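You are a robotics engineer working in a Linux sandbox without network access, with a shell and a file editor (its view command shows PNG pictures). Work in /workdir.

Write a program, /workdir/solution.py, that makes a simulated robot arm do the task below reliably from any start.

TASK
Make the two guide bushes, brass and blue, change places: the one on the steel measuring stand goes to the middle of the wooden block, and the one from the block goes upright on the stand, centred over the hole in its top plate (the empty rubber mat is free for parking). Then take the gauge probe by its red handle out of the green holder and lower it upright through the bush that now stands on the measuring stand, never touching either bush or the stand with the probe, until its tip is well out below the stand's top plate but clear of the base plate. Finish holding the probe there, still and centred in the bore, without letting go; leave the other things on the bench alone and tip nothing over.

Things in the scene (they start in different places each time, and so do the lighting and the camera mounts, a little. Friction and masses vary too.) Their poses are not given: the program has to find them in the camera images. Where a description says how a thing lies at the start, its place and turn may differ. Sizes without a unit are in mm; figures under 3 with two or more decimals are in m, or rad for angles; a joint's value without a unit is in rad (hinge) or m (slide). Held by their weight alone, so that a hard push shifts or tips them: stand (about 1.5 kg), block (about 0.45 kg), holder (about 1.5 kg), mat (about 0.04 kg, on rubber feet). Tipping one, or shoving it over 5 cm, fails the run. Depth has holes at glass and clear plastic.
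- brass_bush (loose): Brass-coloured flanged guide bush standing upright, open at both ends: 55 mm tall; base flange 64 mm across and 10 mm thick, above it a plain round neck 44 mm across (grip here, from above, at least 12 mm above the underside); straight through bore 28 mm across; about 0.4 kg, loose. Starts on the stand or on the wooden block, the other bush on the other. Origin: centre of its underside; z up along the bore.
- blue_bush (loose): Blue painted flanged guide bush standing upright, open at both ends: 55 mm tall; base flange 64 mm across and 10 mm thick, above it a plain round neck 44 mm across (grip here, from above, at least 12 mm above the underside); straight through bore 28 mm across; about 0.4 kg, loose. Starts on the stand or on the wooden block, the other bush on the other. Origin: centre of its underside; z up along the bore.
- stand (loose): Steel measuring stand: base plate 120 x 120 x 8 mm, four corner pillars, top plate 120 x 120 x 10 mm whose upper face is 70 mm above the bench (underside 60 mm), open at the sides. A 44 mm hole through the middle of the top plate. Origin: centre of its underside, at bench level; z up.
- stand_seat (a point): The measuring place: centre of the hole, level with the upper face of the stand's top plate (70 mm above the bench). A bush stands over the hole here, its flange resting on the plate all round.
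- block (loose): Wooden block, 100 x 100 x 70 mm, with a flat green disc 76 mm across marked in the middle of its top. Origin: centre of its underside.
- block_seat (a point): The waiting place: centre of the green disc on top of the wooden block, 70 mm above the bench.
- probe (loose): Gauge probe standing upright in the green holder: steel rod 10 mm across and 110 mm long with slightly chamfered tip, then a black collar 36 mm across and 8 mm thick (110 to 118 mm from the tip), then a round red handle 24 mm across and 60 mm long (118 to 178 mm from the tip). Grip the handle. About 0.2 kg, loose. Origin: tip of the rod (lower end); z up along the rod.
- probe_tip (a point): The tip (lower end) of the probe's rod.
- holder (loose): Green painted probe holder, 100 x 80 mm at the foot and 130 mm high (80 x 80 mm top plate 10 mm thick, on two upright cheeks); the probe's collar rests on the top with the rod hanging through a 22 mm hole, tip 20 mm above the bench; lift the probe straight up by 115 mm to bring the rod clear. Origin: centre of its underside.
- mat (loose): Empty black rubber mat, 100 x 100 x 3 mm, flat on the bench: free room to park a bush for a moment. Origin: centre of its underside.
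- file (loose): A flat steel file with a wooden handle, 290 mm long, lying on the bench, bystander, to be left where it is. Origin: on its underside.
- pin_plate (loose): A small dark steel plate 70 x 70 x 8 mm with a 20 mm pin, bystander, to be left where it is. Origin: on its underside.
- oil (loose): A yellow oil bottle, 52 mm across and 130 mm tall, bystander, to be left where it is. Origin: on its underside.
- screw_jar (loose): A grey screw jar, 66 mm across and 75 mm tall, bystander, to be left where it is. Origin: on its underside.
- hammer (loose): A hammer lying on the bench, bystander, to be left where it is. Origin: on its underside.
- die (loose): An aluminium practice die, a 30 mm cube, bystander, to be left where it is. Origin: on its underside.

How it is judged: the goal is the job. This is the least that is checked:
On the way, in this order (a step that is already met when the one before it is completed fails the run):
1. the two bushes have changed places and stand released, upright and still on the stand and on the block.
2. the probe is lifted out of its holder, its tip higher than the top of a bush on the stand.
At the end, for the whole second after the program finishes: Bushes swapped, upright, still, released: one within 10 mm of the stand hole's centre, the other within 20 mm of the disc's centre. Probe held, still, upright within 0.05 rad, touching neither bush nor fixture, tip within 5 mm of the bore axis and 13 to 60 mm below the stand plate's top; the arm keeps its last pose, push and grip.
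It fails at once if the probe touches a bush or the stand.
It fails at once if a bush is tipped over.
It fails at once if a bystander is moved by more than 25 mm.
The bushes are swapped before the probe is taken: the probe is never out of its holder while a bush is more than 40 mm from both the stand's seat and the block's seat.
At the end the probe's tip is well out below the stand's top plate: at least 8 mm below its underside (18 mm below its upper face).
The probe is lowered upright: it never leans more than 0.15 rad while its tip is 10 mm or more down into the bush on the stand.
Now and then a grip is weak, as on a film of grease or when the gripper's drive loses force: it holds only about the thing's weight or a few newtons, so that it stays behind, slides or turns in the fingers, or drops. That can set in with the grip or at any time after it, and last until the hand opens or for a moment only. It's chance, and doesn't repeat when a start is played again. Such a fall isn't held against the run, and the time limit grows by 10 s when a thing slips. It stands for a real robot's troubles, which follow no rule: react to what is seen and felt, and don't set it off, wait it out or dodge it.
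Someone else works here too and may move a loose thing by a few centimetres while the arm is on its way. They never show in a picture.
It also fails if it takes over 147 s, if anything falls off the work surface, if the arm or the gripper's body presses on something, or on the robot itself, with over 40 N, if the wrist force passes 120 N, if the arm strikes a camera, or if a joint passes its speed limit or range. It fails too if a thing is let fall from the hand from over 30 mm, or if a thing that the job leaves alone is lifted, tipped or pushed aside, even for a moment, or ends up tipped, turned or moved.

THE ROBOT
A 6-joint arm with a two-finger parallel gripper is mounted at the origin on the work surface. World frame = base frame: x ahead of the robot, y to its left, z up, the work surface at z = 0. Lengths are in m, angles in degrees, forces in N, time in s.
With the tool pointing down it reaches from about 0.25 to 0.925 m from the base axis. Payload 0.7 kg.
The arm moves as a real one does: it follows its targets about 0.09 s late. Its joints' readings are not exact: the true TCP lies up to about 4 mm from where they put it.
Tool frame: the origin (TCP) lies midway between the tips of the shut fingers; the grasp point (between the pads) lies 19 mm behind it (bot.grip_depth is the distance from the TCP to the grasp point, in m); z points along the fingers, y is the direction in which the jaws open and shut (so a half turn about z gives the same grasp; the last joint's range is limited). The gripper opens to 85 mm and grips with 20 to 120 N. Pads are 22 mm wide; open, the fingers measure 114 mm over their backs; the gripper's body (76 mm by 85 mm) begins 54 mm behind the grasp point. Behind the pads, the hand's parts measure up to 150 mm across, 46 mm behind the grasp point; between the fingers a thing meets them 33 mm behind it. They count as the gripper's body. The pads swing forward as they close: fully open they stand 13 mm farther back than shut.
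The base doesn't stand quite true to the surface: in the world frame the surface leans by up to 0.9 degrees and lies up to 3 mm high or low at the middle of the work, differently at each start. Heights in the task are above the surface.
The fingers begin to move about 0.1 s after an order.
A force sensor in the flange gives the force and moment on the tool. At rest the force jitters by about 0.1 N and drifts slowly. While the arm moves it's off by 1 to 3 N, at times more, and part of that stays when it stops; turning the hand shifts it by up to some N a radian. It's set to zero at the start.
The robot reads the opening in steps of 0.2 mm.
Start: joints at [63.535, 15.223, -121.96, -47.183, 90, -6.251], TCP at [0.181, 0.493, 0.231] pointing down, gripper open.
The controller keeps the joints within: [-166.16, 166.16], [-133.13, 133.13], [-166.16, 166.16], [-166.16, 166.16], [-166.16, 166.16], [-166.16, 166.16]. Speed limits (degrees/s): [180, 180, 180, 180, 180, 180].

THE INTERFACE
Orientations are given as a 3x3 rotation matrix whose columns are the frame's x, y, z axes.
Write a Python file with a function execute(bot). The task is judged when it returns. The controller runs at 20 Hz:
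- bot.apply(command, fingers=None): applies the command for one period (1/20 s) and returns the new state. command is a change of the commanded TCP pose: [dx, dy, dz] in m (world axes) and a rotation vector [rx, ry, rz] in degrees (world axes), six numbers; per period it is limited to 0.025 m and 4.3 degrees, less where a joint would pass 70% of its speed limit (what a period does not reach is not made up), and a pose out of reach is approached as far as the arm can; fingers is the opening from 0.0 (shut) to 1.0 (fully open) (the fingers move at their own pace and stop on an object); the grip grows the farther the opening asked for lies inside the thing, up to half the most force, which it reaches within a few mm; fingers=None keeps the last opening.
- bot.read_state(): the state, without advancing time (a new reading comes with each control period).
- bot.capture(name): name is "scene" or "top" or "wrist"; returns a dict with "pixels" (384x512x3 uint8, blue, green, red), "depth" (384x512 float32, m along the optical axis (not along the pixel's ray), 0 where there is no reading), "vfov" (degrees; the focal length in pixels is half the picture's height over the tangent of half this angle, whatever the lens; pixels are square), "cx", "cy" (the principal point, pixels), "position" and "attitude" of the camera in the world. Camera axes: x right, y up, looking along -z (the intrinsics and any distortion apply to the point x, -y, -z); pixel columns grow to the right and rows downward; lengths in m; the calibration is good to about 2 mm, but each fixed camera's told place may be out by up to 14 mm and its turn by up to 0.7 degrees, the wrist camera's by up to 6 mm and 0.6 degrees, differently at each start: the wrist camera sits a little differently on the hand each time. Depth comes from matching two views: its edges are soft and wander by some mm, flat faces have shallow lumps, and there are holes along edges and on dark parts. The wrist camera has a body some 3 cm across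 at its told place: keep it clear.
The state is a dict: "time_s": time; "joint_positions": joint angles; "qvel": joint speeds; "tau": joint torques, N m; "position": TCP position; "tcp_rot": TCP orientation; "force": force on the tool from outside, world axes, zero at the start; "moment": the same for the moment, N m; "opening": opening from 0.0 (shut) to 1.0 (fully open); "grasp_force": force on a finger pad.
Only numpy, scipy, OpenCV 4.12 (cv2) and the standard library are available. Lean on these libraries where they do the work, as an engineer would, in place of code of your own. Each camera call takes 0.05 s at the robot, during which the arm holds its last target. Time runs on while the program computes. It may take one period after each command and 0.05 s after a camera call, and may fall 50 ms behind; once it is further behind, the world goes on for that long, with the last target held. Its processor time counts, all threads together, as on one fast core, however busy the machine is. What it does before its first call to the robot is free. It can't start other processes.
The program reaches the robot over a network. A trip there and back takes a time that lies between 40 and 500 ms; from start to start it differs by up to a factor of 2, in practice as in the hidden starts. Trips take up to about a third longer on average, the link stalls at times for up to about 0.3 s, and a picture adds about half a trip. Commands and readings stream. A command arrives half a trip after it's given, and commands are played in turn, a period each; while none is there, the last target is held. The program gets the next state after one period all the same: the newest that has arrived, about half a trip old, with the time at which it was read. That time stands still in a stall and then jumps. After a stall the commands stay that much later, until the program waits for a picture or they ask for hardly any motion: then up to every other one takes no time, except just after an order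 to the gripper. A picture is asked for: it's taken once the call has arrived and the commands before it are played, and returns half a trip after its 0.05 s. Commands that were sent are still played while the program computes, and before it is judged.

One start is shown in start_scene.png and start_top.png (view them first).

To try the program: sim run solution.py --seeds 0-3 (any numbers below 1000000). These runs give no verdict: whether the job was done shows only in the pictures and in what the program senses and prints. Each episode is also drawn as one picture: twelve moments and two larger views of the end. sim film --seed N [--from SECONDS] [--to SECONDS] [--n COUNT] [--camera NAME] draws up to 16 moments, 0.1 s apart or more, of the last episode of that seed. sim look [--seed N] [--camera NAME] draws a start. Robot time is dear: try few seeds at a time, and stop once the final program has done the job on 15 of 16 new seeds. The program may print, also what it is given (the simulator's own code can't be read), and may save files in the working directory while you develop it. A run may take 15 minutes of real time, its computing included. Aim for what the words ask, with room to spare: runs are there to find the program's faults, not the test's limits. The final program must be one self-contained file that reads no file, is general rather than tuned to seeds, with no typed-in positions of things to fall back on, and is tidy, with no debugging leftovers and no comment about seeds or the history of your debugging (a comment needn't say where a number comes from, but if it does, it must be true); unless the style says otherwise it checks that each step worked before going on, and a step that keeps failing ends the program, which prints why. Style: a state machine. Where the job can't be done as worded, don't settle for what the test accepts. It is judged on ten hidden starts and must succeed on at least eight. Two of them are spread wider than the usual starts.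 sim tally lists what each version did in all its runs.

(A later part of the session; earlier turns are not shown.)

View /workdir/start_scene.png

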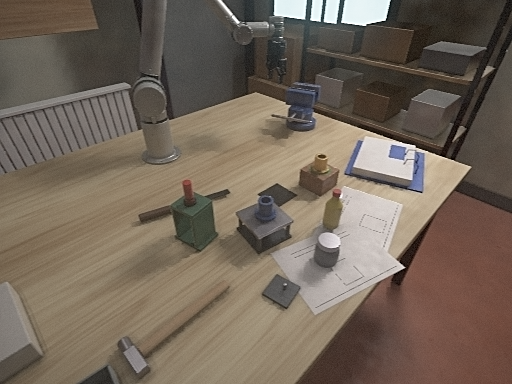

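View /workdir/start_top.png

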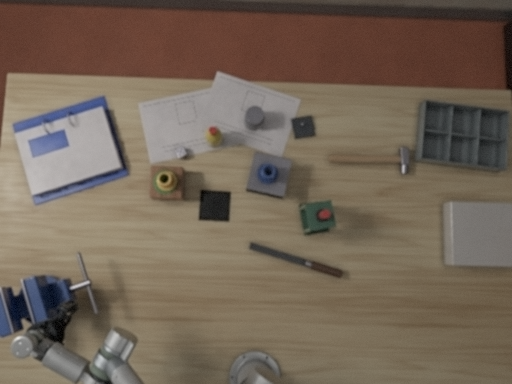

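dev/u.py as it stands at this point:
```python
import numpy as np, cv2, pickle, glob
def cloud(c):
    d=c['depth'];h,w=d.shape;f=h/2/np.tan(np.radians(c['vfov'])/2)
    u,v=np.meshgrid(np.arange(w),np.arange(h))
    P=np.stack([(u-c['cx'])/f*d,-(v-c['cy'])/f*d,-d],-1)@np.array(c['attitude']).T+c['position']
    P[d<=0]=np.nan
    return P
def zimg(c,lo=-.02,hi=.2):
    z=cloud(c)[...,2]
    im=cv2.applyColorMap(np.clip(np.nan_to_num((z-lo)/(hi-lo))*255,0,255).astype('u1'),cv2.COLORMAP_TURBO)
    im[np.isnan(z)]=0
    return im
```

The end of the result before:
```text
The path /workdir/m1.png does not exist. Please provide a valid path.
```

```bash
cd /workdir; cat > dev/t1.py <<'E'
from u import *
from scipy.optimize import least_squares
from scipy.spatial.transform import Rotation as Rot
import time
caps,log=pickle.load(open(sorted(glob.glob('e1_*'))[0],'rb'))
def plane(P):
    q=P[::5,::5].reshape(-1,3);q=q[abs(q[:,2])<.05];A=np.c_[q[:,:2],np.ones(len(q))];co=np.array([0,0,np.median(q[:,2])])
    for t in (.015,.006,.003,.002):
        k=abs(A@co-q[:,2])<t;co=np.linalg.lstsq(A[k],q[k,2],rcond=None)[0]
    return co
def box(r,z,r0,r1,z0,z1):
    a=np.maximum(r0-r,r-r1);b=np.maximum(z0-z,z-z1)
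    return np.hypot(np.maximum(a,0),np.maximum(b,0))+np.minimum(np.maximum(a,b),0)
ims=[];res=[]
for c in caps[2:8]:
    P=cloud(c);co=plane(P);h=P[...,2]-P[...,:2]@co[:2]-co[2]
    res.append(cv2.applyColorMap(np.clip(np.nan_to_num(h)/.006*255+128,0,255).astype('u1'),cv2.COLORMAP_TURBO))
    s=c['s'];r=np.linalg.norm(P[...,:2]-s['position'][:2],axis=-1)
    top=(r<.045)&(abs(h-.125)<.005);x0=P[top].mean(0)
    ht=np.median(h[top]);hp=np.median(h[(r<.06)&(abs(h-.07)<.004)])
    e=least_squares(lambda x:np.linalg.norm(P[top&(h>ht-.002)][:,:2]-x,axis=1)-.018,x0[:2]).x
    q=P[(np.linalg.norm(P[...,:2]-e,axis=-1)<.035)&(h>.075)&(h<.13)]
    def f(x):
        a=np.r_[x[3:],1];a/=np.linalg.norm(a);d=q-x[:3];z=d@a;r=np.linalg.norm(d-z[:,None]*a,axis=1)
        return np.minimum(box(r,z,.014,.022,-.055,0),box(r,z,.014,.032,-.055,-.045))
    o=least_squares(f,np.r_[x0,0,0],loss='cauchy',f_scale=.0007,x_scale=[1,1,1,30,30])
    m=cv2.morphologyEx(((abs(h-.07)<.02)&(r<.095)).astype('u1'),cv2.MORPH_CLOSE,np.ones((3,3)))>0
    m&=abs(h-hp)<.003
    rect=cv2.minAreaRect((P[m][:,:2]*1000).astype('f4'))
    print(c['tag'],np.degrees(co[:2]).round(2),'ht',round(ht*1e3,1),round(hp*1e3,1),(e*1e3).round(1),(o.x[:3]*1e3).round(1),np.degrees(o.x[3:]).round(1),np.mean(abs(o.fun)<.001).round(2),np.round(rect[0],1),np.round(rect[1],1))
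    im=cv2.resize(c['pixels'],None,fx=4,fy=4,interpolation=cv2.INTER_CUBIC);t=np.linspace(0,6.28,30)
    for rr,zz in ((.014,0),(.022,0),(.032,-.045)):
        W=o.x[:3]+np.c_[rr*np.cos(t),rr*np.sin(t),0*t+zz];C=(W-c['position'])@c['attitude'];F=192/np.tan(np.radians(c['vfov'])/2)
        for u,v in zip(c['cx']+F*C[:,0]/-C[:,2],c['cy']-F*C[:,1]/-C[:,2]):cv2.circle(im,(int(u*4+2),int(v*4+2)),1,(0,0,255),-1)
    ims.append(im[480:1000,900:1400])
cv2.imwrite('../m.png',np.vstack([np.hstack(ims[:3]),np.hstack(ims[3:])]))
cv2.imwrite('../m2.png',np.vstack([np.hstack(res[:3]),np.hstack(res[3:])]))
for s,p,f in log[-28:]:print(round(s['time_s'],2),round(s['opening'],3),round(s['grasp_force'],1),end=' | ')
E
cd dev; python3 t1.py
```

View /workdir/m.png

View /workdir/m2.png

```text
block [-0.78 -0.1 ] ht 124.1 70.1 [662.3 248.7] [661.6 247.4 118.4] [ 0.9 -0.6] 0.65 [657.9 247.9] [97.9 97.1]
block [-0.78 -0.09] ht 124.6 70.1 [662.2 248.8] [661.3 248.2 119.3] [0.8 0.2] 0.77 [639.3 249.2] [100.  136.4]
stand [-0.73  0.08] ht 124.4 70.0 [637.7 -56.4] [635.9 -57.3 119.7] [ 0.8 -0.1] 0.69 [633.9 -54.6] [118.4 119.3]
stand [-0.72  0.07] ht 124.7 70.0 [637.7 -57. ] [636.7 -57.3 120.4] [ 1.  -0.3] 0.78 [633.8 -48.2] [119.4 134.2]
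stand [-0.66 -0.28] ht 124.5 69.9 [636.6 -56.9] [637.6 -58.3 120.5] [0.6 0.5] 0.82 [635.3 -56.3] [120.3 120.7]
stand [-0.4   0.23] ht 124.5 69.9 [637.9 -57.7] [637.5 -56.3 120.6] [ 0.7 -0.1] 0.8 [635.2 -52.9] [119.7 120.8]
30.42 1.0 0.0 | 30.47 1.0 0.0 | 30.52 1.0 0.0 | 31.05 1.0 0.0 | 31.09 1.0 0.0 | 31.15 1.0 0.0 | 31.19 1.0 0.0 | 31.24 1.0 0.0 | 31.3 1.0 0.0 | 31.35 1.0 0.0 | 31.39 0.984 0.0 | 31.44 0.909 0.0 | 31.49 0.832 0.0 | 31.54 0.749 0.0 | 31.6 0.649 0.0 | 31.64 0.575 0.0 | 31.69 0.484 0.0 | 31.75 0.376 0.0 | 31.79 0.298 0.0 | 31.84 0.204 0.0 | 31.89 0.113 0.0 | 31.95 0.014 0.0 | 31.99 0.0 0.0 | 32.04 0.0 0.0 | 32.1 0.0 0.0 | 32.15 0.0 0.0 | 32.19 0.0 0.0 | 32.25 0.0 0.0 |
```

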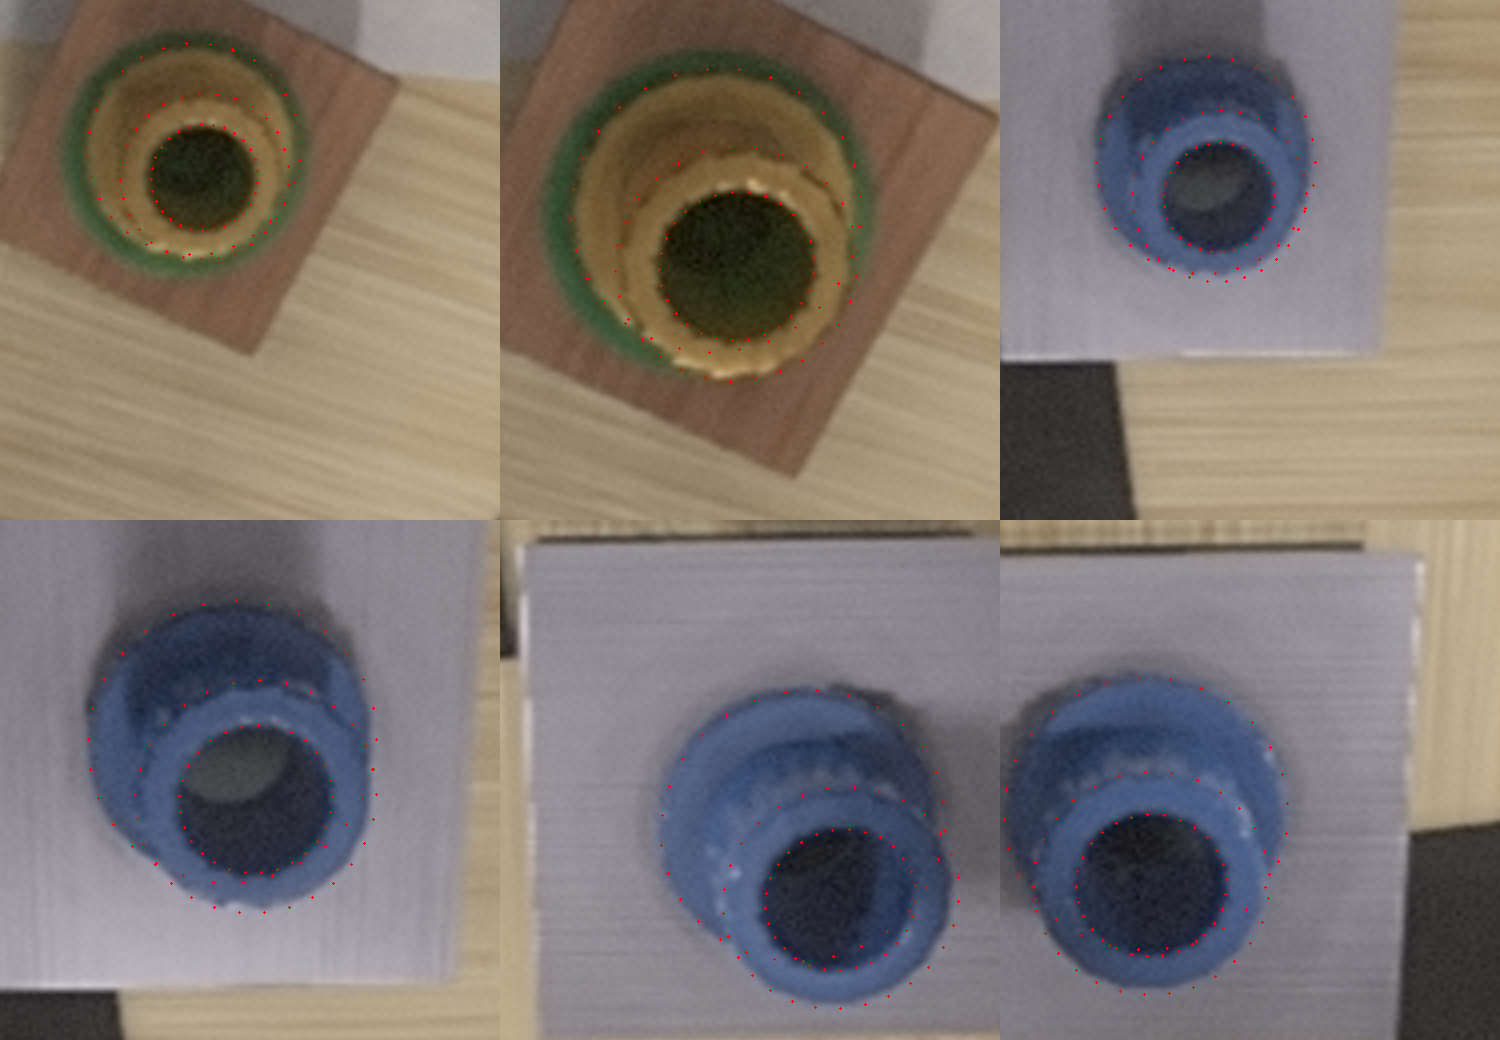

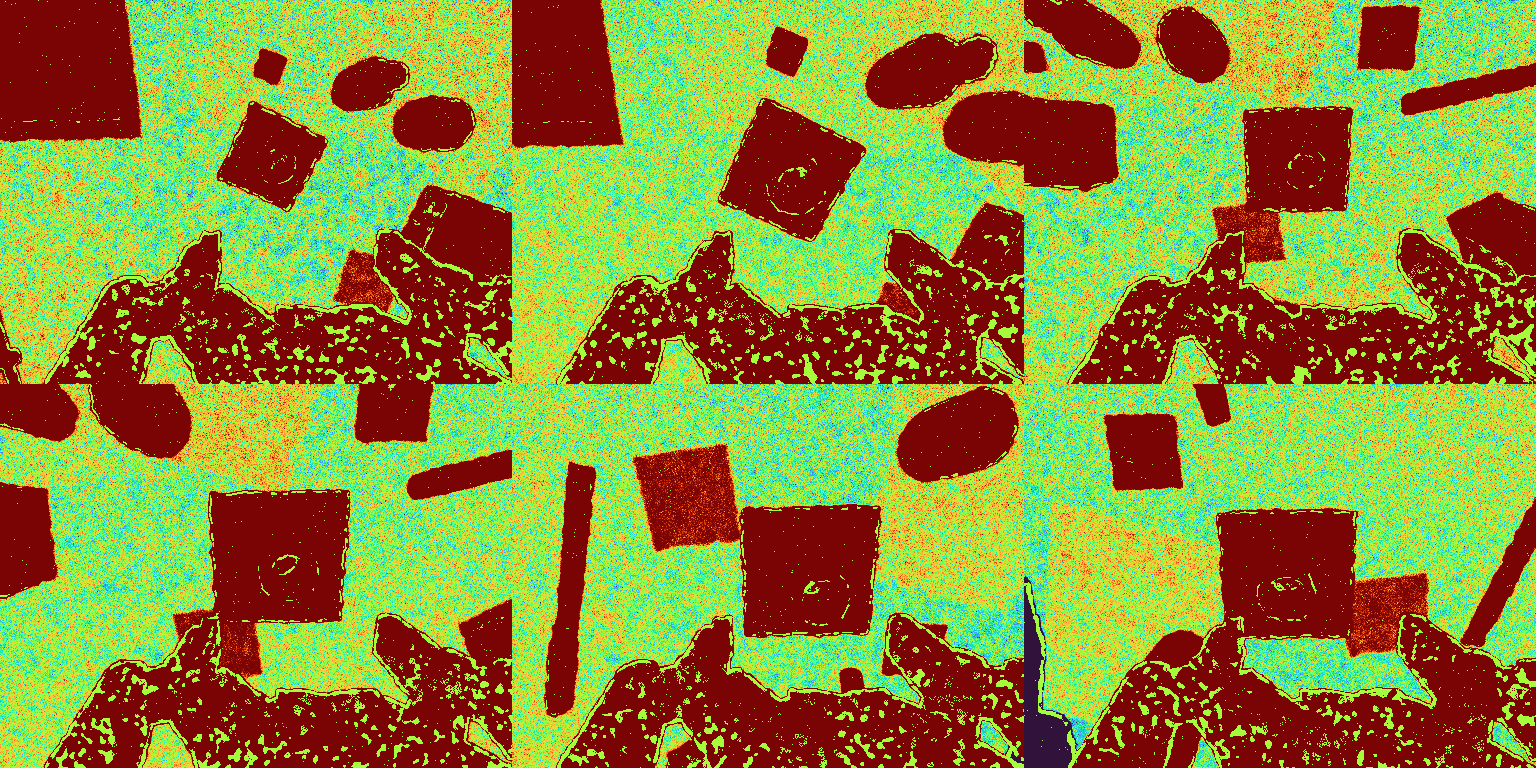

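```bash
cd /workdir; cat > solution.py <<'E'
"""Swap the two guide bushes, then hold the gauge probe through the one on the stand.

The top camera gives the rough layout. Everything the hand works on is measured
again with the wrist camera just before it is touched, and so is the thing in the
hand, so that the camera's mounting error drops out of their difference.
Lengths are in m, yaws in degrees. After calibration all poses are in the bench
frame: the base frame turned so that z is normal to the bench.
"""
from collections import Counter
from dataclasses import dataclass

import cv2
import numpy as np
from scipy.optimize import least_squares
from scipy.spatial.transform import Rotation

PERIOD = 0.05
UP = np.array([0.0, 0.0, 1.0])
FULL_OPENING = 0.085

# Turned parts, as rings (inner radius, outer radius, bottom, top) about their axis.
BUSH = ((0.014, 0.022, 0.0, 0.055), (0.014, 0.032, 0.0, 0.010))
PROBE = ((-1.0, 0.005, 0.0, 0.110), (-1.0, 0.018, 0.110, 0.118), (-1.0, 0.012, 0.118, 0.178))
BUSH_HEIGHT, NECK_WIDTH, FLANGE_RADIUS = 0.055, 0.044, 0.032
PROBE_LENGTH, HANDLE_WIDTH, ROD_LENGTH = 0.178, 0.024, 0.110
# Side and height of each fixture's square top.
FIXTURES = {"stand": (0.120, 0.070), "block": (0.100, 0.070),
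            "holder": (0.080, 0.130), "mat": (0.100, 0.003)}
SEAT_HEIGHT = 0.070

BUSH_GRIP = 0.018       # TCP above the bush's underside
PROBE_GRIP = 0.138      # TCP above the probe's tip
TIP_DEPTH = 0.036       # final depth of the tip below the stand's upper face
SEAT_TOLERANCE = {"stand": 0.005, "block": 0.010}
HEADROOM = 0.028        # kept under the hand and its load when travelling
SIDE_ROOM = 0.045       # kept beside them, enough for a thing that has been moved
FIRM_GRIP = 15.0        # N on a pad
MAX_SETBACKS = 5        # of one step
# Boxes round the fingers, knuckles and camera: x range, y range, height above the TCP.
HAND = ((-0.020, 0.020, -0.057, 0.057, 0.0), (-0.040, 0.040, -0.075, 0.075, 0.040),
        (0.0, 0.095, -0.048, 0.040, 0.115))


class Setback(Exception):
    """A step did not work; `resume` is the state that deals with it."""

    def __init__(self, reason, resume=None):
        super().__init__(reason)
        self.resume = resume


class Slipped(Exception):
    """The fingers report that the grip has failed."""


class Abort(Exception):
    """The job cannot go on."""


def norm(v):
    return np.linalg.norm(v, axis=-1)


def azimuth(xy):
    return np.degrees(np.arctan2(xy[1], xy[0]))


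def turn2d(degrees):
    c, s = np.cos(np.radians(degrees)), np.sin(np.radians(degrees))
    return np.array([[c, -s], [s, c]])


def pointing_down(yaw):
    return Rotation.from_euler("xz", [180, yaw], degrees=True).as_matrix()


def lean(axis):
    return np.arctan2(norm(axis[:2]), axis[2])


# ---------------------------------------------------------------- perception

@dataclass
class Part:
    """Pose of a bush or the probe: its origin and the direction of its axis."""
    base: np.ndarray
    axis: np.ndarray

    def at(self, height):
        return self.base + height * self.axis

    def cylindrical(self, points):
        """Distance of points from the axis, and their height along it."""
        offset = points - self.base
        z = offset @ self.axis
        return norm(offset - z[..., None] * self.axis), z


@dataclass
class Square:
    """The top of a fixture."""
    centre: np.ndarray
    angle: float
    side: float

    def outside(self, xy):
        """How far points lie outside the square (negative inside)."""
        return np.abs((xy - self.centre[:2]) @ turn2d(self.angle)).max(axis=-1) - self.side / 2


class View:
    """A picture with its points, and their heights above the bench plane seen in it."""

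    def __init__(self, shot, position, attitude):
        self.pixels, self.position, self.attitude = shot["pixels"], position, attitude
        depth = np.where(shot["depth"] > 0, shot["depth"], np.nan).astype(np.float32)
        rows, cols = depth.shape
        focal = rows / 2 / np.tan(np.radians(shot["vfov"]) / 2)
        self.lens = np.array([[focal, 0, -shot["cx"]], [0, -focal, -shot["cy"]], [0, 0, -1.0]])
        u, v = np.meshgrid(np.arange(cols, dtype=np.float32), np.arange(rows, dtype=np.float32))
        self.points = cv2.transform(cv2.merge([u * depth, v * depth, depth]),
                                    np.c_[attitude @ np.linalg.inv(self.lens), position])
        self.plane = self._fit_bench()
        self.height = self.points @ np.r_[-self.plane[:2], 1].astype(np.float32) - np.float32(self.plane[2])
        self.grey = cv2.blur(cv2.cvtColor(self.pixels, cv2.COLOR_BGR2GRAY), (3, 3)).astype(np.float32)

    def _fit_bench(self):
        points = self.points[::6, ::6].reshape(-1, 3).astype(float)
        points = points[np.abs(points[:, 2]) < 0.05]
        if len(points) < 100:
            raise Setback("the bench is not in view")
        design = np.c_[points[:, :2], np.ones(len(points))]
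        plane = np.array([0, 0, np.percentile(points[:, 2], 35)])
        for share in (60, 60, 60, 60, 65):
            error = np.abs(design @ plane - points[:, 2])
            keep = error <= np.percentile(error, share)
            plane = np.linalg.lstsq(design[keep], points[keep, 2], rcond=None)[0]
        return plane

    def bench_z(self, xy):
        return self.plane[:2] @ xy[:2] + self.plane[2]

    def rectify(self, image, corner, cell, shape, height):
        """Resample an image on a grid (rows along y) that lies `height` above the bench."""
        grid = np.c_[cell * np.array([1, 0, self.plane[0]]), cell * np.array([0, 1, self.plane[1]]),
                     np.r_[corner, self.bench_z(corner) + height] - self.position]
        return cv2.warpPerspective(image, self.lens @ self.attitude.T @ grid, shape,
                                   flags=cv2.INTER_LINEAR | cv2.WARP_INVERSE_MAP)

    def evidence(self, name, tolerance):
        """+1 where a pixel could show the fixture's top, -1 where not, 0 where that is hidden."""
        level = FIXTURES[name][1]
        on = np.abs(self.height - level) < tolerance
        open_to_view = self.height < level + tolerance
        if name == "mat":
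            bench_grey = np.median(self.grey[::4, ::4][on[::4, ::4]])
            on &= self.grey < 0.5 * bench_grey
        return 2 * on.astype(np.float32) - open_to_view


def match_square(view, evidence, name, centre, reach, cell, angles):
    """Best place for a fixture's outline within `reach` of `centre`, and the share of it that fits."""
    side, level = FIXTURES[name]
    half = int((side / 2 + 0.010) * 1.42 / cell) + 1
    steps = (np.broadcast_to(reach, 2) / cell).astype(int)
    corner = centre[:2] - (steps + half) * cell
    plan = view.rectify(evidence, corner, cell, tuple(int(n) for n in 2 * (steps + half) + 1), level)
    offsets = np.dstack(np.meshgrid(*[np.arange(-half, half + 1) * cell] * 2))
    best = (-1.0, None, None)
    for angle in angles:
        out = Square(np.zeros(3), angle, side).outside(offsets)
        kernel = np.clip(-2 * out / cell, -1, 1) * ((out > -0.014) & (out < 0.010))
        scores = cv2.matchTemplate(plan, (kernel / np.abs(kernel).sum()).astype(np.float32), cv2.TM_CCORR)
        _, score, _, where = cv2.minMaxLoc(scores)
        if score > best[0]:
            best = (score, corner + (np.array(where) + half) * cell, angle)
    score, xy, angle = best
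    return Square(np.r_[xy, view.bench_z(xy) + level], angle, side), score


def find_fixture(view, name, near):
    """Measure a fixture in a wrist view; None if too little of its outline is seen."""
    evidence = view.evidence(name, 0.004)
    square, _ = match_square(view, evidence, name, near, 0.075, 0.003, np.arange(0, 90, 6))
    square, score = match_square(view, evidence, name, square.centre, 0.007, 0.001,
                                 square.angle + np.arange(-4.5, 5, 1.5))
    print('   fixture', name, square.centre.round(4), round(score, 2))  # DBG
    return square if score > 0.35 else None


def surface_distance(rings, part, points):
    r, z = part.cylindrical(points)
    distances = []
    for inner, outer, bottom, top in rings:
        a, b = np.maximum(inner - r, r - outer), np.maximum(bottom - z, z - top)
        distances.append(np.hypot(np.maximum(a, 0), np.maximum(b, 0)) + np.minimum(np.maximum(a, b), 0))
    return np.min(distances, axis=0)


def fit_part(rings, points, guess):
    """Fit a turned part to points; returns its pose and the share of points on its surface."""
    points = points[::len(points) // 1200 + 1].astype(float)
    top = max(ring[3] for ring in rings)

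    def pose(x):
        axis = guess.axis + np.r_[x[3:], 0] / top
        axis = axis / norm(axis)
        return Part(guess.at(top) + x[:3] - top * axis, axis)

    x = np.zeros(5)
    for scale in (0.002, 0.0007):
        fit = least_squares(lambda x: surface_distance(rings, pose(x), points), x, loss="cauchy",
                            f_scale=scale, x_scale=0.01, max_nfev=15, xtol=1e-3, ftol=1e-4)
        x = fit.x
    return pose(x), np.mean(np.abs(fit.fun) < 0.0015)


def blobs(mask, least):
    """Masks of the connected regions with at least so many pixels, largest first."""
    closed = cv2.morphologyEx(mask.astype(np.uint8), cv2.MORPH_CLOSE, np.ones((3, 3), np.uint8))
    _, labels, stats, _ = cv2.connectedComponentsWithStats(closed)
    areas = stats[1:, cv2.CC_STAT_AREA]
    return [mask & (labels == i + 1) for i in np.argsort(-areas) if areas[i] >= least]


def find_bushes(view):
    """The upright bushes in a wrist view, by colour: rims at a bush's height above a seat or the bench."""
    found = {}
    for level in (SEAT_HEIGHT, 0.002):
        for rim in blobs(np.abs(view.height - level - BUSH_HEIGHT) < 0.005, 150):
            points = view.points[rim]
            xy, radius = cv2.minEnclosingCircle(np.ascontiguousarray(points[:, :2]) * 1000)
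            xy = np.array(xy) / 1000
            if not 18 < radius < 28 or np.mean(norm(points[:, :2] - xy) < 0.010) > 0.08:
                continue
            guess = Part(np.r_[xy, np.median(points[:, 2]) - BUSH_HEIGHT], UP)
            near = view.points[(view.height > level + 0.006) & (view.height < level + 0.062)]
            bush, share = fit_part(BUSH, near[norm(near[:, :2] - xy) < 0.035], guess)
            blue, _, red = np.median(view.pixels[rim], axis=0)
            print('   bush', blue > red, bush.base.round(4), bush.axis.round(3), round(share, 2))  # DBG
            if share > 0.55 and lean(bush.axis) < 0.1:
                found["blue" if blue > red else "brass"] = bush
    return found


def red_pixels(view):
    blue, green, red = cv2.split(cv2.blur(view.pixels, (3, 3)).astype(np.float32))
    return (red > 1.5 * green + 5) & (red > 1.5 * blue + 5)


def find_standing_probe(view):
    """The probe hanging in the holder or in a bush, found by the top of its red handle."""
    for handle in blobs(red_pixels(view) & (view.height > 0.150), 100):
        points = view.points[handle]
        top = np.percentile(points[:, 2], 80)
        xy = points[points[:, 2] > top - 0.003, :2].mean(axis=0)
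        near = view.points[np.abs(view.points[..., 2] - top + 0.030) < 0.034]
        probe, share = fit_part(PROBE, near[norm(near[:, :2] - xy) < 0.020],
                                Part(np.r_[xy, top - PROBE_LENGTH], UP))
        print('   probe', probe.at(.158).round(4), probe.axis.round(3), round(share, 2))  # DBG
        if share > 0.5 and lean(probe.axis) < 0.15:
            return probe
    return None


def find_held(view, rings, points, guess):
    """Fit a held part that may have slid down or turned about the jaws' axis since `guess`."""
    if len(points) < 200:
        return None
    sample = points[::len(points) // 400 + 1]
    slid = [Part(guess.at(-drop), guess.axis) for drop in np.arange(-0.008, 0.040, 0.002)]
    start = min(slid, key=lambda p: np.minimum(np.abs(surface_distance(rings, p, sample)), 0.003).sum())
    part, share = fit_part(rings, points, start)
    print('   held', (part.base - guess.base).round(4), part.axis.round(3), round(share, 2), len(points))  # DBG
    return part if share > 0.4 else None


# ---------------------------------------------------------------- the arm

class Arm:
    """Straight moves with the tool pointing down, the gripper and the cameras."""

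    def __init__(self, bot):
        self.bot = bot
        self.state = bot.read_state()
        self.frame = np.eye(3)          # bench axes in the world
        self.camera_shift = np.zeros(3)  # wrist camera corrections, in tool axes
        self.camera_turn = np.eye(3)
        self.held_width = None
        self.sync()

    def sync(self):
        """Take the measured pose as the commanded one; the arm must be at rest and free."""
        self.pos = self.measured_pos
        self.rot = self.frame.T @ self.state["tcp_rot"]

    @property
    def measured_pos(self):
        return self.frame.T @ self.state["position"]

    @property
    def yaw(self):
        return azimuth(self.rot[:, 0])

    @property
    def opening(self):
        return self.state["opening"] * FULL_OPENING

    @property
    def force(self):
        return self.frame.T @ self.state["force"]

    def step(self, shift=np.zeros(3), turn=np.zeros(3), fingers=None):
        self.state = self.bot.apply(np.r_[self.frame @ shift, np.degrees(self.frame @ turn)], fingers)
        self.pos = self.pos + shift
        self.rot = Rotation.from_rotvec(turn).as_matrix() @ self.rot
        if self.held_width and self.opening < self.held_width - 0.006:
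            self.held_width = None
            raise Slipped("the fingers have closed on nothing")

    def wait(self, seconds):
        for _ in range(round(seconds / PERIOD)):
            self.step()

    def move(self, goal, yaw=None, speed=0.25, stop=None):
        """Move smoothly to `goal`. Returns False if `stop()` cut the move short."""
        shift = goal - self.pos
        rot = pointing_down(self.yaw if yaw is None else yaw)
        turn = Rotation.from_matrix(rot @ self.rot.T).as_rotvec()
        seconds = max(np.pi / 2 * max(norm(shift) / speed, np.degrees(norm(turn)) / 80),
                      np.sqrt(5 * norm(shift) / 1.0), 0.15)
        phases = np.linspace(0, np.pi, int(np.ceil(seconds / PERIOD)) + 1)
        for share in np.diff(-np.cos(phases)) / 2:
            self.step(share * shift, share * turn)
            if stop and stop():
                return False
        return True

    def rise_to(self, z, speed=0.25):
        if z > self.pos[2] + 0.001:
            self.move(np.r_[self.pos[:2], z], speed=speed)

    def grip(self, width):
        """Close on a thing of this width; True if it is then held firmly."""
        self.step(fingers=0.0)
        firm = 0
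        for _ in range(50):
            self.step()
            holding = abs(self.opening - width) < 0.004 and self.state["grasp_force"] > FIRM_GRIP
            firm = firm + 1 if holding else 0
            if firm == 5:
                self.held_width = width
                return True
        return False

    def release(self):
        self.held_width = None
        self.step(fingers=1.0)
        for _ in range(60):
            if self.opening > 0.070:
                return
            self.step()
        raise Abort("the gripper does not open")

    def look(self, camera="wrist"):
        self.wait(0.3)
        shot = self.bot.capture(camera)
        self.state = self.bot.read_state()
        self.sync()
        position, attitude = self.frame.T @ shot["position"], self.frame.T @ shot["attitude"]
        if camera == "wrist":
            position = position + self.rot @ self.camera_shift
            attitude = self.rot @ self.camera_turn @ self.rot.T @ attitude
        return View(shot, position, attitude)

    def in_tool_axes(self, points):
        return (points - self.pos) @ self.rot


def box_distance(xy, box):
    return np.hypot(np.maximum(np.maximum(box[0] - xy[:, 0], xy[:, 0] - box[1]), 0),
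                    np.maximum(np.maximum(box[2] - xy[:, 1], xy[:, 1] - box[3]), 0))


def hand_boxes(hang):
    """The hand, and a load that hangs so far below the TCP."""
    r = FLANGE_RADIUS
    return HAND + ((-r, r, -r, r, -hang),) if hang else HAND


def in_hand_plan(obstacles, xy, yaw):
    return (obstacles[:, :2] - xy[:2]) @ pointing_down(yaw)[:2, :2]


# ---------------------------------------------------------------- the job

class Job:
    """State machine: each state is a method that returns the next one, or None when done."""

    def __init__(self, bot):
        self.arm = Arm(bot)
        self.fixtures = {}
        self.bushes = {}        # colour -> Part, where it was last seen standing
        self.homes = {}         # colour -> the fixture it must end on
        self.probe = None       # Part, where it was last seen standing
        self.clutter = np.zeros((0, 3))
        self.colour = None      # the bush being moved,
        self.target = None      # and the fixture it is going to
        self.load = None        # Part in tool axes, as last seen in the hand

    def run(self):
        setbacks = Counter()
        state = self.survey
        while state:
            name = state.__name__
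            print(f"{self.arm.state['time_s']:6.1f} s  {name}")
            try:
                state = state()
                continue
            except Slipped as slip:
                reason, state = slip, self.search_bush if self.colour else self.recover_probe
            except Setback as setback:
                reason, state = setback, setback.resume or state
            print(f"          {name}: {reason}")
            setbacks[name] += 1
            if setbacks[name] > MAX_SETBACKS:
                raise Abort(f"{name} keeps failing: {reason}")

    # ---- getting about

    def obstacles(self):
        """Points on the tops of everything known to stand on the bench."""
        grid = np.dstack(np.meshgrid(*[np.linspace(-0.5, 0.5, 9)] * 2)).reshape(-1, 2)
        tops = [(f.centre, f.angle, f.side) for f in self.fixtures.values()]
        tops += [(b.at(BUSH_HEIGHT), 0, NECK_WIDTH) for b in self.bushes.values()]
        if self.probe:
            tops.append((self.probe.at(PROBE_LENGTH), 0, HANDLE_WIDTH))
        return np.vstack([self.clutter] + [centre + np.c_[side * grid @ turn2d(angle).T, np.zeros(len(grid))]
                                           for centre, angle, side in tops])

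    def hang(self):
        """How far the load reaches below the TCP."""
        return max(self.load.base[2], 0.001) if self.load else 0.0

    def choose_yaw(self, tcp):
        """The yaw that leaves the hand room when the TCP is at `tcp`, with little turning."""
        obstacles = self.obstacles()
        obstacles = obstacles[norm(obstacles[:, :2] - tcp[:2]) > 0.034]

        def merit(yaw):
            plan = in_hand_plan(obstacles, tcp, yaw)
            room = min(box_distance(plan[obstacles[:, 2] > tcp[2] + box[4] - 0.008], box).min(initial=0.04)
                       for box in HAND)
            return room - 5e-5 * abs(yaw - self.arm.yaw)

        allowed = azimuth(tcp) + np.arange(-80, 81, 10)
        return max([*allowed, np.clip(self.arm.yaw, allowed[0], allowed[-1])], key=merit)

    def travel(self, goal, yaw):
        """Rise as far as the things on the way require, cross, and come down to `goal`."""
        arm, obstacles = self.arm, self.obstacles()
        level = goal[2]
        for share in np.linspace(0, 1, 16):
            plan = in_hand_plan(obstacles, arm.pos + share * (goal - arm.pos), arm.yaw + share * (yaw - arm.yaw))
            for box in hand_boxes(self.hang()):
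                below = obstacles[box_distance(plan, box) < SIDE_ROOM, 2]
                level = max(level, below.max(initial=0.0) + HEADROOM - box[4])
        if level < goal[2] + 0.008:
            level = goal[2]
        arm.rise_to(level)
        arm.move(np.r_[goal[:2], level], yaw)
        if level > goal[2]:
            arm.move(goal)

    def hover(self, tcp, height, locate):
        """Hover `height` above a working point until a fresh look confirms it.

        `locate(view)` measures the working point; the confirmed one is returned.
        """
        for attempt in range(4):
            yaw = self.choose_yaw(tcp)
            self.travel(tcp + height * UP, yaw)
            tcp = locate(self.arm.look())
            if norm(tcp[:2] - self.arm.pos[:2]) < 0.012:
                return tcp
        raise Setback("the working point does not stay put")

    def measure_fixture(self, view, name):
        """Update a fixture, and shift what stands on it along with it."""
        old = self.fixtures[name]
        square = find_fixture(view, name, old.centre)
        if square is None:
            raise Setback(f"the {name} is not seen where it was", self.resurvey)
        self.fixtures[name] = square
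        return square

    def place_of(self, colour):
        """The fixture that a bush stands on, or None."""
        base = self.bushes[colour].base
        return next((name for name, f in self.fixtures.items()
                     if f.outside(base[:2]) < 0.01 and abs(base[2] - f.centre[2]) < 0.03), None)

    def is_home(self, colour):
        home = self.homes[colour]
        return norm(self.bushes[colour].base[:2] - self.fixtures[home].centre[:2]) < SEAT_TOLERANCE[home]

    def held_part(self):
        arm = self.arm
        return Part(arm.pos + arm.rot @ self.load.base, arm.rot @ self.load.axis)

    def note_load(self, part):
        self.load = Part(self.arm.in_tool_axes(part.base), part.axis @ self.arm.rot)

    def measure_load(self, view):
        """Measure the thing in the hand; returns its pose, or None if it is not seen there."""
        guess = self.held_part()
        points = view.points[np.isfinite(view.height)]
        x, y, z = self.arm.in_tool_axes(points).T
        if self.colour:
            rings, mine = BUSH, (np.hypot(x, y) < 0.036) & (z > -0.046) & (z < self.hang() + 0.012)
            mine &= (np.abs(x) > 0.016) | (np.abs(y) < 0.020)
        else:
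            rings, mine = PROBE, (np.hypot(x, y) < 0.021) & (z > -0.046) & (z < self.hang() + 0.012)
            mine &= (z > 0.005) | (np.abs(y) < 0.010)
        part = find_held(view, rings, points[mine], guess)
        if part:
            self.note_load(part)
        return part

    # ---- states: finding the things

    def survey(self):
        """Find the fixtures roughly, and whatever else is tall, with the top camera."""
        view = self.arm.look("top")
        for name in FIXTURES:
            evidence = view.evidence(name, 0.02)
            for other in self.fixtures.values():
                evidence[other.outside(view.points[..., :2]) < 0] = 0
            square, score = match_square(view, evidence, name, np.array([0.55, 0.0]), (0.33, 0.55),
                                         0.005, np.arange(0, 90, 9))
            print('   top', name, square.centre.round(3), round(score, 2))  # DBG
            if score < 0.4:
                self.fixtures = {}
                raise Setback(f"the {name} is not found")
            self.fixtures[name] = square
        points = np.dstack([view.points[..., :2], view.height])[::2, ::2].reshape(-1, 3)
        points = points[(points[:, 2] > 0.025) & (points[:, 2] < 0.2) & (norm(points[:, :2]) > 0.2)]
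        for f in self.fixtures.values():
            points = points[f.outside(points[:, :2]) > 0.02]
        self.clutter = points
        for name, f in self.fixtures.items():
            f.centre[2] = FIXTURES[name][1]
        self.probe = Part(np.r_[self.fixtures["holder"].centre[:2], 0.020], UP)
        self.bushes = {name: Part(self.fixtures[name].centre, UP) for name in ("stand", "block")}
        return self.calibrate

    def calibrate(self):
        """See the bush on the block from three yaws; solve for the camera's mount and the bench's lean."""
        arm = self.arm
        rough = self.fixtures["block"].centre
        above = rough + 0.100 * UP
        designs, slopes, rims, cameras = [], [], [], []
        for yaw in azimuth(rough) + np.array([70, 0, -70]):
            self.travel(above, yaw)
            view = arm.look()
            seen = find_bushes(view)
            colour = min(seen, key=lambda c: norm(seen[c].base - rough), default=None)
            if colour is None or norm(seen[colour].base - rough) > 0.09:
                raise Setback("no bush is seen on the block", self.resurvey)
            above[:2] = seen[colour].base[:2]
            designs.append(np.c_[np.eye(2), -arm.rot[:2, :2]])
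            slopes.append(-view.plane[:2])
            rims.append(seen[colour].at(BUSH_HEIGHT))
            cameras.append((view.position, arm.rot))
        # Both the bench's normal and the rim appear as: true value - error turned with the tool.
        design = np.vstack(designs)
        normal, tilt = np.linalg.lstsq(design, np.hstack(slopes), rcond=None)[0].reshape(2, 2)
        turn = Rotation.from_rotvec(np.cross(-UP, np.r_[tilt, 0])).as_matrix()
        rims = np.array([p + rot @ turn @ rot.T @ (rim - p) for rim, (p, rot) in zip(rims, cameras)])
        solution = np.linalg.lstsq(design, rims[:, :2].ravel(), rcond=None)[0]
        misfit = np.abs(design @ solution - rims[:, :2].ravel()).max()
        print('   calib', np.degrees(normal).round(2), np.degrees(tilt).round(2), solution.round(4), round(misfit, 4))  # DBG
        if misfit > 0.0015 or norm(solution[2:]) > 0.012:
            raise Setback("the views disagree; the bush may have been moved")
        arm.camera_turn, arm.camera_shift = turn, np.r_[solution[2:], 0]
        arm.frame = Rotation.from_rotvec(np.cross(UP, np.r_[normal, 0])).as_matrix()
        arm.sync()

        rim = arm.frame.T @ np.r_[solution[:2], rims[:, 2].mean()]
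        level = (rim[2] - BUSH_HEIGHT - SEAT_HEIGHT) * UP
        self.clutter = self.clutter + level
        for f in self.fixtures.values():
            f.centre = f.centre + level
        self.probe.base = self.probe.base + level
        other = "brass" if colour == "blue" else "blue"
        self.homes = {colour: "stand", other: "block"}
        self.bushes = {colour: Part(rim - BUSH_HEIGHT * UP, UP), other: Part(self.fixtures["stand"].centre, UP)}
        return self.plan

    def resurvey(self):
        raise Abort("lost")

    # ---- states: the bushes

    def plan(self):
        """Choose the next bush to move and where to; the probe comes once both are home."""
        astray = [c for c in self.homes if not self.is_home(c)]
        if not astray:
            self.colour = None
            return self.pick_probe
        for colour in astray:
            if all(self.place_of(c) != self.homes[colour] for c in self.homes if c != colour):
                self.colour, self.target = colour, self.homes[colour]
                return self.pick_bush
        self.colour, self.target = astray[0], "mat"
        return self.pick_bush

    def pick_bush(self):
        arm = self.arm

        def locate(view):
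            seen = find_bushes(view)
            if self.colour not in seen:
                raise Setback(f"the {self.colour} bush is not where it was", self.search_bush)
            self.bushes[self.colour] = seen[self.colour]
            return seen[self.colour].base + BUSH_GRIP * UP

        tcp = self.hover(self.bushes[self.colour].base + BUSH_GRIP * UP, 0.065, locate)
        self.descend_and_grip(tcp, NECK_WIDTH)
        self.note_load(self.bushes.pop(self.colour))
        return self.lift_bush

    def descend_and_grip(self, tcp, width):
        arm = self.arm
        above = np.r_[tcp[:2], arm.pos[2]]
        arm.move(above)
        rest = arm.force
        if not arm.move(tcp, speed=0.08, stop=lambda: norm(arm.force - rest) > 12):
            arm.move(above)
            raise Setback("the fingers met something on the way down")
        if not arm.grip(width):
            arm.release()
            arm.move(above)
            raise Setback("the grip is not firm")

    def lift_bush(self):
        """Lift the bush off its seat and see that it has come along."""
        arm = self.arm
        seat, hang = self.held_part().base, self.hang()
        arm.move(arm.pos + HEADROOM * UP, speed=0.1)
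        bush = self.measure_load(arm.look())
        if bush and self.hang() < hang + 0.004 and lean(bush.axis) < 0.1:
            return self.carry_bush
        self.set_down(seat[2])
        self.bushes[self.colour] = Part(seat, UP)
        raise Setback("the bush slid in the fingers", self.pick_bush)

    def carry_bush(self):
        """Bring the bush close over its target, measuring both."""
        arm = self.arm

        def working_point():
            return self.fixtures[self.target].centre + arm.pos - self.held_part().base

        def locate(view):
            if not self.measure_load(view):
                raise Setback("the bush is not seen in the hand")
            self.measure_fixture(view, self.target)
            return working_point()

        self.hover(working_point(), HEADROOM, locate)
        arm.move(np.r_[working_point()[:2], arm.pos[2]])
        return self.place_bush

    def set_down(self, seat_z):
        """Lower the held bush until it bears on the seat, and let go."""
        arm = self.arm
        bush = self.held_part()
        gap = bush.base[2] - FLANGE_RADIUS * np.sin(lean(bush.axis)) - seat_z
        landing = arm.pos - gap * UP
        rest = arm.force[2]

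        def touching():
            return arm.force[2] - rest > 6

        if arm.move(landing + 0.003 * UP, speed=0.04, stop=touching):
            arm.move(landing - 0.001 * UP, speed=0.006, stop=touching)
        arm.wait(0.5)  # DBG
        arm.release()
        self.load = None

    def place_bush(self):
        seat = self.fixtures[self.target].centre
        self.set_down(seat[2])
        self.bushes[self.colour] = Part(seat, UP)
        return self.check_bush

    def check_bush(self):
        """See where the released bush stands on its fixture."""
        self.arm.rise_to(self.bushes[self.colour].base[2] + BUSH_HEIGHT + HEADROOM)
        view = self.arm.look()
        seen = find_bushes(view)
        if self.colour not in seen:
            raise Setback(f"the {self.colour} bush is not seen upright", self.search_bush)
        self.bushes[self.colour] = seen[self.colour]
        seat = self.measure_fixture(view, self.target).centre
        off = norm(seen[self.colour].base[:2] - seat[:2])
        print(f"          {self.colour} bush on the {self.target}, {1000 * off:.1f} mm off centre")
        if self.target != "mat" and not self.is_home(self.colour):
            raise Setback("the bush is off centre", self.plan)
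        return self.plan

    def search_bush(self):
        raise Abort("lost bush")

    # ---- states: the probe

    def pick_probe(self):
        def locate(view):
            probe = find_standing_probe(view)
            if probe is None:
                raise Setback("the probe is not seen")
            self.probe = probe
            return probe.at(PROBE_LENGTH - 0.020) - (PROBE_LENGTH - 0.020 - PROBE_GRIP) * UP

        tcp = self.hover(self.probe.at(PROBE_GRIP), 0.070, locate)
        self.descend_and_grip(tcp, HANDLE_WIDTH)
        self.note_load(Part(tcp - PROBE_GRIP * UP, UP))
        self.probe = None
        return self.lift_probe

    def lift_probe(self):
        arm = self.arm
        arm.move(arm.pos + 0.03 * UP, speed=0.1)
        self.measure_load(arm.look())
        arm.move(arm.pos + 0.11 * UP, speed=0.15)
        self.measure_load(arm.look())
        return self.align_probe

    def align_probe(self):
        arm = self.arm
        colour = next(c for c in self.homes if self.homes[c] == "stand")
        rim = self.bushes[colour].at(BUSH_HEIGHT)
        self.travel(rim + (PROBE_GRIP + 0.03) * UP, self.choose_yaw(rim + PROBE_GRIP * UP))
        view = arm.look()
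        rim = find_bushes(view).get(colour, self.bushes[colour]).at(BUSH_HEIGHT)
        self.measure_load(view)
        arm.move(np.r_[rim[:2], arm.pos[2]])
        for d in (0.02, 0.035, 0.035, 0.031):
            arm.move(arm.pos - d * UP, speed=0.06)
            view = arm.look()
            find_bushes(view)
            self.measure_load(view)
        return None

    def recover_probe(self):
        raise Abort("lost probe")


def execute(bot):
    try:
        Job(bot).run()
        print("Done: bushes swapped, probe held in the bore.")
    except Abort as reason:
        print(f"Stopped: {reason}")
E
cat > dev/tail.py <<'E'


_execute = execute
def execute(bot):
    import pickle, time
    caps, log = [], []
    class B:
        grip_depth = bot.grip_depth
        def read_state(s): return bot.read_state()
        def apply(s, c, f=None):
            r = bot.apply(c, f); log.append((r, np.array(c), f)); return r
        def capture(s, n):
            c = bot.capture(n); caps.append(dict(c, tag=n, s=bot.read_state(), i=len(log))); return c
    try:
        _execute(B())
    finally:
        fn = '/workdir/dev/r_%d.pkl' % int(time.time()*1000 % 1e9)
        print(fn)
        pickle.dump((caps, log), open(fn, 'wb'))
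E
cat > dev/t2.py <<'E'
import sys;sys.path.insert(0,'..')
from u import *
import solution as S,time
tops=[pickle.load(open(f,'rb'))['top'] for f in sorted(glob.glob('s_*'))]
caps,log=pickle.load(open(sorted(glob.glob('e1_*'))[0],'rb'))
class B:
    def __init__(s,c):s.c=c
    def read_state(s):return log[0][0]
    def apply(s,*a):return log[0][0]
    def capture(s,n):return s.c
for c in tops+[caps[0]]:
    t=time.time();j=S.Job(B(c));j.survey();print(time.time()-t,len(j.clutter))
for c in caps[2:10]:
    t=time.time();v=S.View(c,c['position'],c['attitude']);t1=time.time();S.find_bushes(v);t2=time.time();S.find_fixture(v,c['tag'],c['s']['position']);t3=time.time();S.find_standing_probe(v)
    S.find_fixture(v,'mat',j.fixtures['mat'].centre)
    print(np.round([t1-t,t2-t1,t3-t2],3))
E
cd dev; python3 t2.py
```

```text
   top stand [ 0.59 -0.13  0.08] 0.72
   top block [0.585 0.22  0.084] 0.77
   top holder [ 0.415 -0.215  0.137] 0.55
   top mat [0.44  0.13  0.014] 0.78
0.9233560562133789 3726
   top stand [ 0.635 -0.005  0.068] 0.61
   top block [0.595 0.25  0.071] 0.83
   top holder [ 0.415 -0.305  0.129] 0.53
   top mat [0.505 0.1   0.004] 0.78
0.40477800369262695 3738
   top stand [ 0.56  -0.09   0.077] 0.69
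   top block [0.485 0.205 0.08 ] 0.75
   top holder [ 0.54  -0.23   0.136] 0.64
   top mat [0.455 0.08  0.012] 0.77
0.31945133209228516 3716
   top stand [ 0.625 -0.06   0.055] 0.8
   top block [0.655 0.245 0.054] 0.82
   top holder [ 0.5   -0.35   0.117] 0.63
   top mat [ 0.505  0.015 -0.011] 0.78
0.32015371322631836 3513
   bush False [0.6608 0.248  0.0634] [ 0.014 -0.01   1.   ] 0.83
   fixture block [0.6583 0.2478 0.0639] 0.81
   fixture mat [ 0.514   0.012  -0.0008] 0.5
[0.014 0.046 0.199]
   bush False [0.6604 0.248  0.0643] [0.017 0.005 1.   ] 0.9
   bush False [0.7762 0.1769 0.0024] [-0.02  -0.016  1.   ] 0.78
   fixture block [0.6583 0.2478 0.0644] 0.84
   fixture mat [ 0.567   0.012  -0.0011] 0.2
[0.01  0.079 0.167]
   bush True [ 0.6351 -0.0571  0.0647] [ 0.015 -0.004  1.   ] 0.84
   bush False [ 0.5296 -0.3188  0.0718] [ 0.004 -0.006  1.   ] 0.49
   bush False [0.7747 0.1717 0.0033] [-0.013 -0.002  1.   ] 0.69
   fixture stand [ 0.6341 -0.0547  0.0648] 0.86
   fixture mat [ 0.51    0.017  -0.0006] 0.56
[0.009 0.135 0.195]
   bush True [ 0.6358 -0.0571  0.0654] [ 0.016 -0.006  1.   ] 0.9
   bush False [0.7656 0.1657 0.002 ] [0.004 0.039 0.999] 0.56
   fixture stand [ 0.6342 -0.0548  0.0654] 0.87
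   fixture mat [0.51  0.016 0.   ] 0.44
[0.007 0.079 0.183]
   bush True [ 0.637  -0.0588  0.0655] [0.01  0.009 1.   ] 0.91
   fixture stand [ 0.6357 -0.0554  0.0656] 0.88
   fixture mat [ 5.1e-01  1.3e-02 -4.0e-04] 0.89
[0.006 0.02  0.172]
   bush True [ 0.6366 -0.0562  0.0655] [ 0.015 -0.003  1.   ] 0.91
   fixture stand [ 0.6352 -0.0535  0.0656] 0.84
   fixture mat [ 5.12e-01  1.50e-02 -3.00e-04] 0.57
[0.008 0.026 0.183]
   fixture holder [ 0.5126 -0.3438  0.1265] 0.83
   probe [ 0.5152 -0.3452  0.1751] [ 0.001 -0.006  1.   ] 0.9
   fixture mat [5.08e-01 1.70e-02 1.00e-04] 0.66
[0.01  0.027 0.074]
   fixture holder [ 0.5147 -0.3459  0.1267] 0.83
   probe [ 0.5148 -0.3454  0.1754] [0.002 0.001 1.   ] 0.93
   fixture mat [5.08e-01 1.70e-02 2.00e-04] 0.48
[0.008 0.014 0.074]
```

```bash
cd /workdir; python3 - <<'E'
s=open('solution.py').read()
s=s.replace('''    def rectify(self''','''    def seen_above(self, points):
        """How far the surface that the picture shows at each point's pixel lies above the point."""
        u, v, w = self.lens @ self.attitude.T @ (points - self.position).T
        rows, cols = self.height.shape
        return self.points[np.clip(np.rint(v / w).astype(int), 0, rows - 1),
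                           np.clip(np.rint(u / w).astype(int), 0, cols - 1), 2] - points[:, 2]

    def rectify(self''')
s=s.replace('''            guess = Part(np.r_[xy, np.median(points[:, 2]) - BUSH_HEIGHT], UP)
''','''            guess = Part(np.r_[xy, np.median(points[:, 2]) - BUSH_HEIGHT], UP)
            if np.mean(np.abs(view.seen_above(guess.at(BUSH_HEIGHT) + 0.018 * CIRCLE)) < 0.003) < 0.55:
                continue
''')
s=s.replace('''FULL_OPENING =''','''CIRCLE = np.array([[np.cos(a), np.sin(a), 0.0] for a in np.radians(np.arange(0, 360, 10))])
FULL_OPENING =''',1)
open('solution.py','w').write(s)
E
cd dev; python3 t2.py | grep bush; cd ..; cat solution.py dev/tail.py > dev/rec.py; sim run dev/rec.py --seeds 3
```

```text
   bush False [0.6608 0.248  0.0634] [ 0.014 -0.01   1.   ] 0.83
   bush False [0.6604 0.248  0.0643] [0.017 0.005 1.   ] 0.9
   bush True [ 0.6351 -0.0571  0.0647] [ 0.015 -0.004  1.   ] 0.84
   bush True [ 0.6358 -0.0571  0.0654] [ 0.016 -0.006  1.   ] 0.9
   bush True [ 0.637  -0.0588  0.0655] [0.01  0.009 1.   ] 0.91
   bush True [ 0.6366 -0.0562  0.0655] [ 0.015 -0.003  1.   ] 0.91
seed 3: ran (82.28 s, 1.48 s of it while the program computed)
  peaks (forces smoothed over 0.04 s; joint_speed as a share of its limit): {'wrist_N': 41.65, 'joint_speed': 0.47}
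  printed:
       0.0 s  survey
       top stand [0.57  0.075 0.079] 0.68
       top block [0.425 0.215 0.076] 0.78
       top holder [ 0.475 -0.245  0.139] 0.55
       top mat [0.415 0.06  0.01 ] 0.74
       0.9 s  calibrate
       bush True [0.4188 0.2357 0.0677] [-0.002 -0.003  1.   ] 0.9
       bush True [0.4176 0.2368 0.0678] [-0.01  -0.005  1.   ] 0.91
       bush True [0.418  0.2387 0.0678] [-0.008 -0.012  1.   ] 0.92
       calib [-0.7  -0.24] [-0.18 -0.27] [ 0.4186  0.237   0.0009 -0.0008] 0.0001
      10.0 s  plan
      10.0 s  pick_bush
       bush True [0.42   0.2377 0.0618] [ 0.    -0.003  1.   ] 0.92
      14.2 s  lift_bush
       held [-0.0004 -0.0003 -0.0009] [0.004 0.001 1.   ] 0.95 9825
      15.7 s  carry_bush
       held [0.0014 0.0008 0.0012] [-0.006 -0.002  1.   ] 0.96 10018
       fixture mat [ 0.414   0.072  -0.0042] 0.55
      19.0 s  place_bush
      22.5 s  check_bush
       bush True [ 0.4134  0.0716 -0.0043] [ 0.002 -0.001  1.   ] 0.93
       fixture mat [ 0.414   0.073  -0.0044] 0.86
              blue bush on the mat, 1.5 mm off centre
      24.2 s  plan
      24.2 s  pick_bush
       bush False [0.5682 0.0909 0.0619] [-0.004 -0.001  1.   ] 0.93
       bush False [0.5681 0.0902 0.0618] [0.002 0.002 1.   ] 0.93
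      31.0 s  lift_bush
       held [-0.0005  0.0003 -0.0002] [ 0.001 -0.     1.   ] 0.96 9942
      32.5 s  carry_bush
       held [0.0007 0.0004 0.0004] [ 0.001 -0.008  1.   ] 0.96 10020
       fixture block [0.425  0.23   0.0622] 0.57
       held [ 0.     -0.0005  0.0008] [-0.006  0.001  1.   ] 0.96 10005
       fixture block [0.425  0.23   0.0622] 0.58
      36.8 s  place_bush
      40.2 s  check_bush
       bush False [0.4266 0.2299 0.0617] [ 0.002 -0.004  1.   ] 0.93
       bush True [ 0.4141  0.0705 -0.0051] [-0.     0.002  1.   ] 0.89
       fixture block [0.425  0.231  0.0619] 0.8
              brass bush on the block, 1.9 mm off centre
      41.9 s  plan
      41.9 s  pick_bush
       bush True [ 0.4134  0.0716 -0.0044] [0.003 0.001 1.   ] 0.93
      47.3 s  lift_bush
       held [0.002  0.0003 0.0006] [-0.001 -0.001  1.   ] 0.96 10180
      48.9 s  carry_bush
       held [-0.0017  0.0004  0.0001] [-0.001 -0.005  1.   ] 0.97 10034
       fixture stand [0.57   0.088  0.0623] 0.57
       held [ 0.0009 -0.0011 -0.0002] [-0.002 -0.     1.   ] 0.96 10139
       fixture stand [0.57   0.089  0.0622] 0.6
      53.3 s  place_bush
      56.7 s  check_bush
       bush True [0.5703 0.0893 0.0619] [0.    0.002 1.   ] 0.95
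       fixture stand [0.571  0.088  0.0621] 0.85
              blue bush on the stand, 1.5 mm off centre
      58.4 s  plan
      58.4 s  pick_probe
       probe [ 0.4786 -0.234   0.1693] [-0.009  0.001  1.   ] 0.93
      65.4 s  lift_probe
       held [ 0.0022 -0.0003 -0.0054] [-0.015  0.004  1.   ] 0.8 4942
       held [-0.002   0.0001  0.0004] [0.001 0.003 1.   ] 0.95 4192
      69.3 s  align_probe
       bush True [0.5707 0.0899 0.061 ] [-0.016 -0.012  1.   ] 0.79
       held [ 0.0007  0.0004 -0.0001] [-0.006  0.     1.   ] 0.95 4166
       bush True [0.5708 0.0894 0.061 ] [-0.022 -0.005  1.   ] 0.81
       held [0.0003 0.     0.0004] [-0.004 -0.001  1.   ] 0.85 4663
       bush True [0.5705 0.0891 0.0612] [-0.012 -0.002  1.   ] 0.8
       held [-0.0005 -0.0006 -0.0002] [-0.004  0.002  1.   ] 0.8 4949
       bush True [0.5702 0.0895 0.0615] [-0.008 -0.003  1.   ] 0.85
       held [ 0.0019 -0.0003 -0.0001] [-0.016  0.006  1.   ] 0.82 4837
       held [-0.0007  0.0005  0.    ] [-0.01   0.001  1.   ] 0.84 4673
    Done: bushes swapped, probe held in the bore.
    /workdir/dev/r_216707576.pkl
seed 3 drawn, picture: /workdir/pics/film_6_3.png
1 run
```

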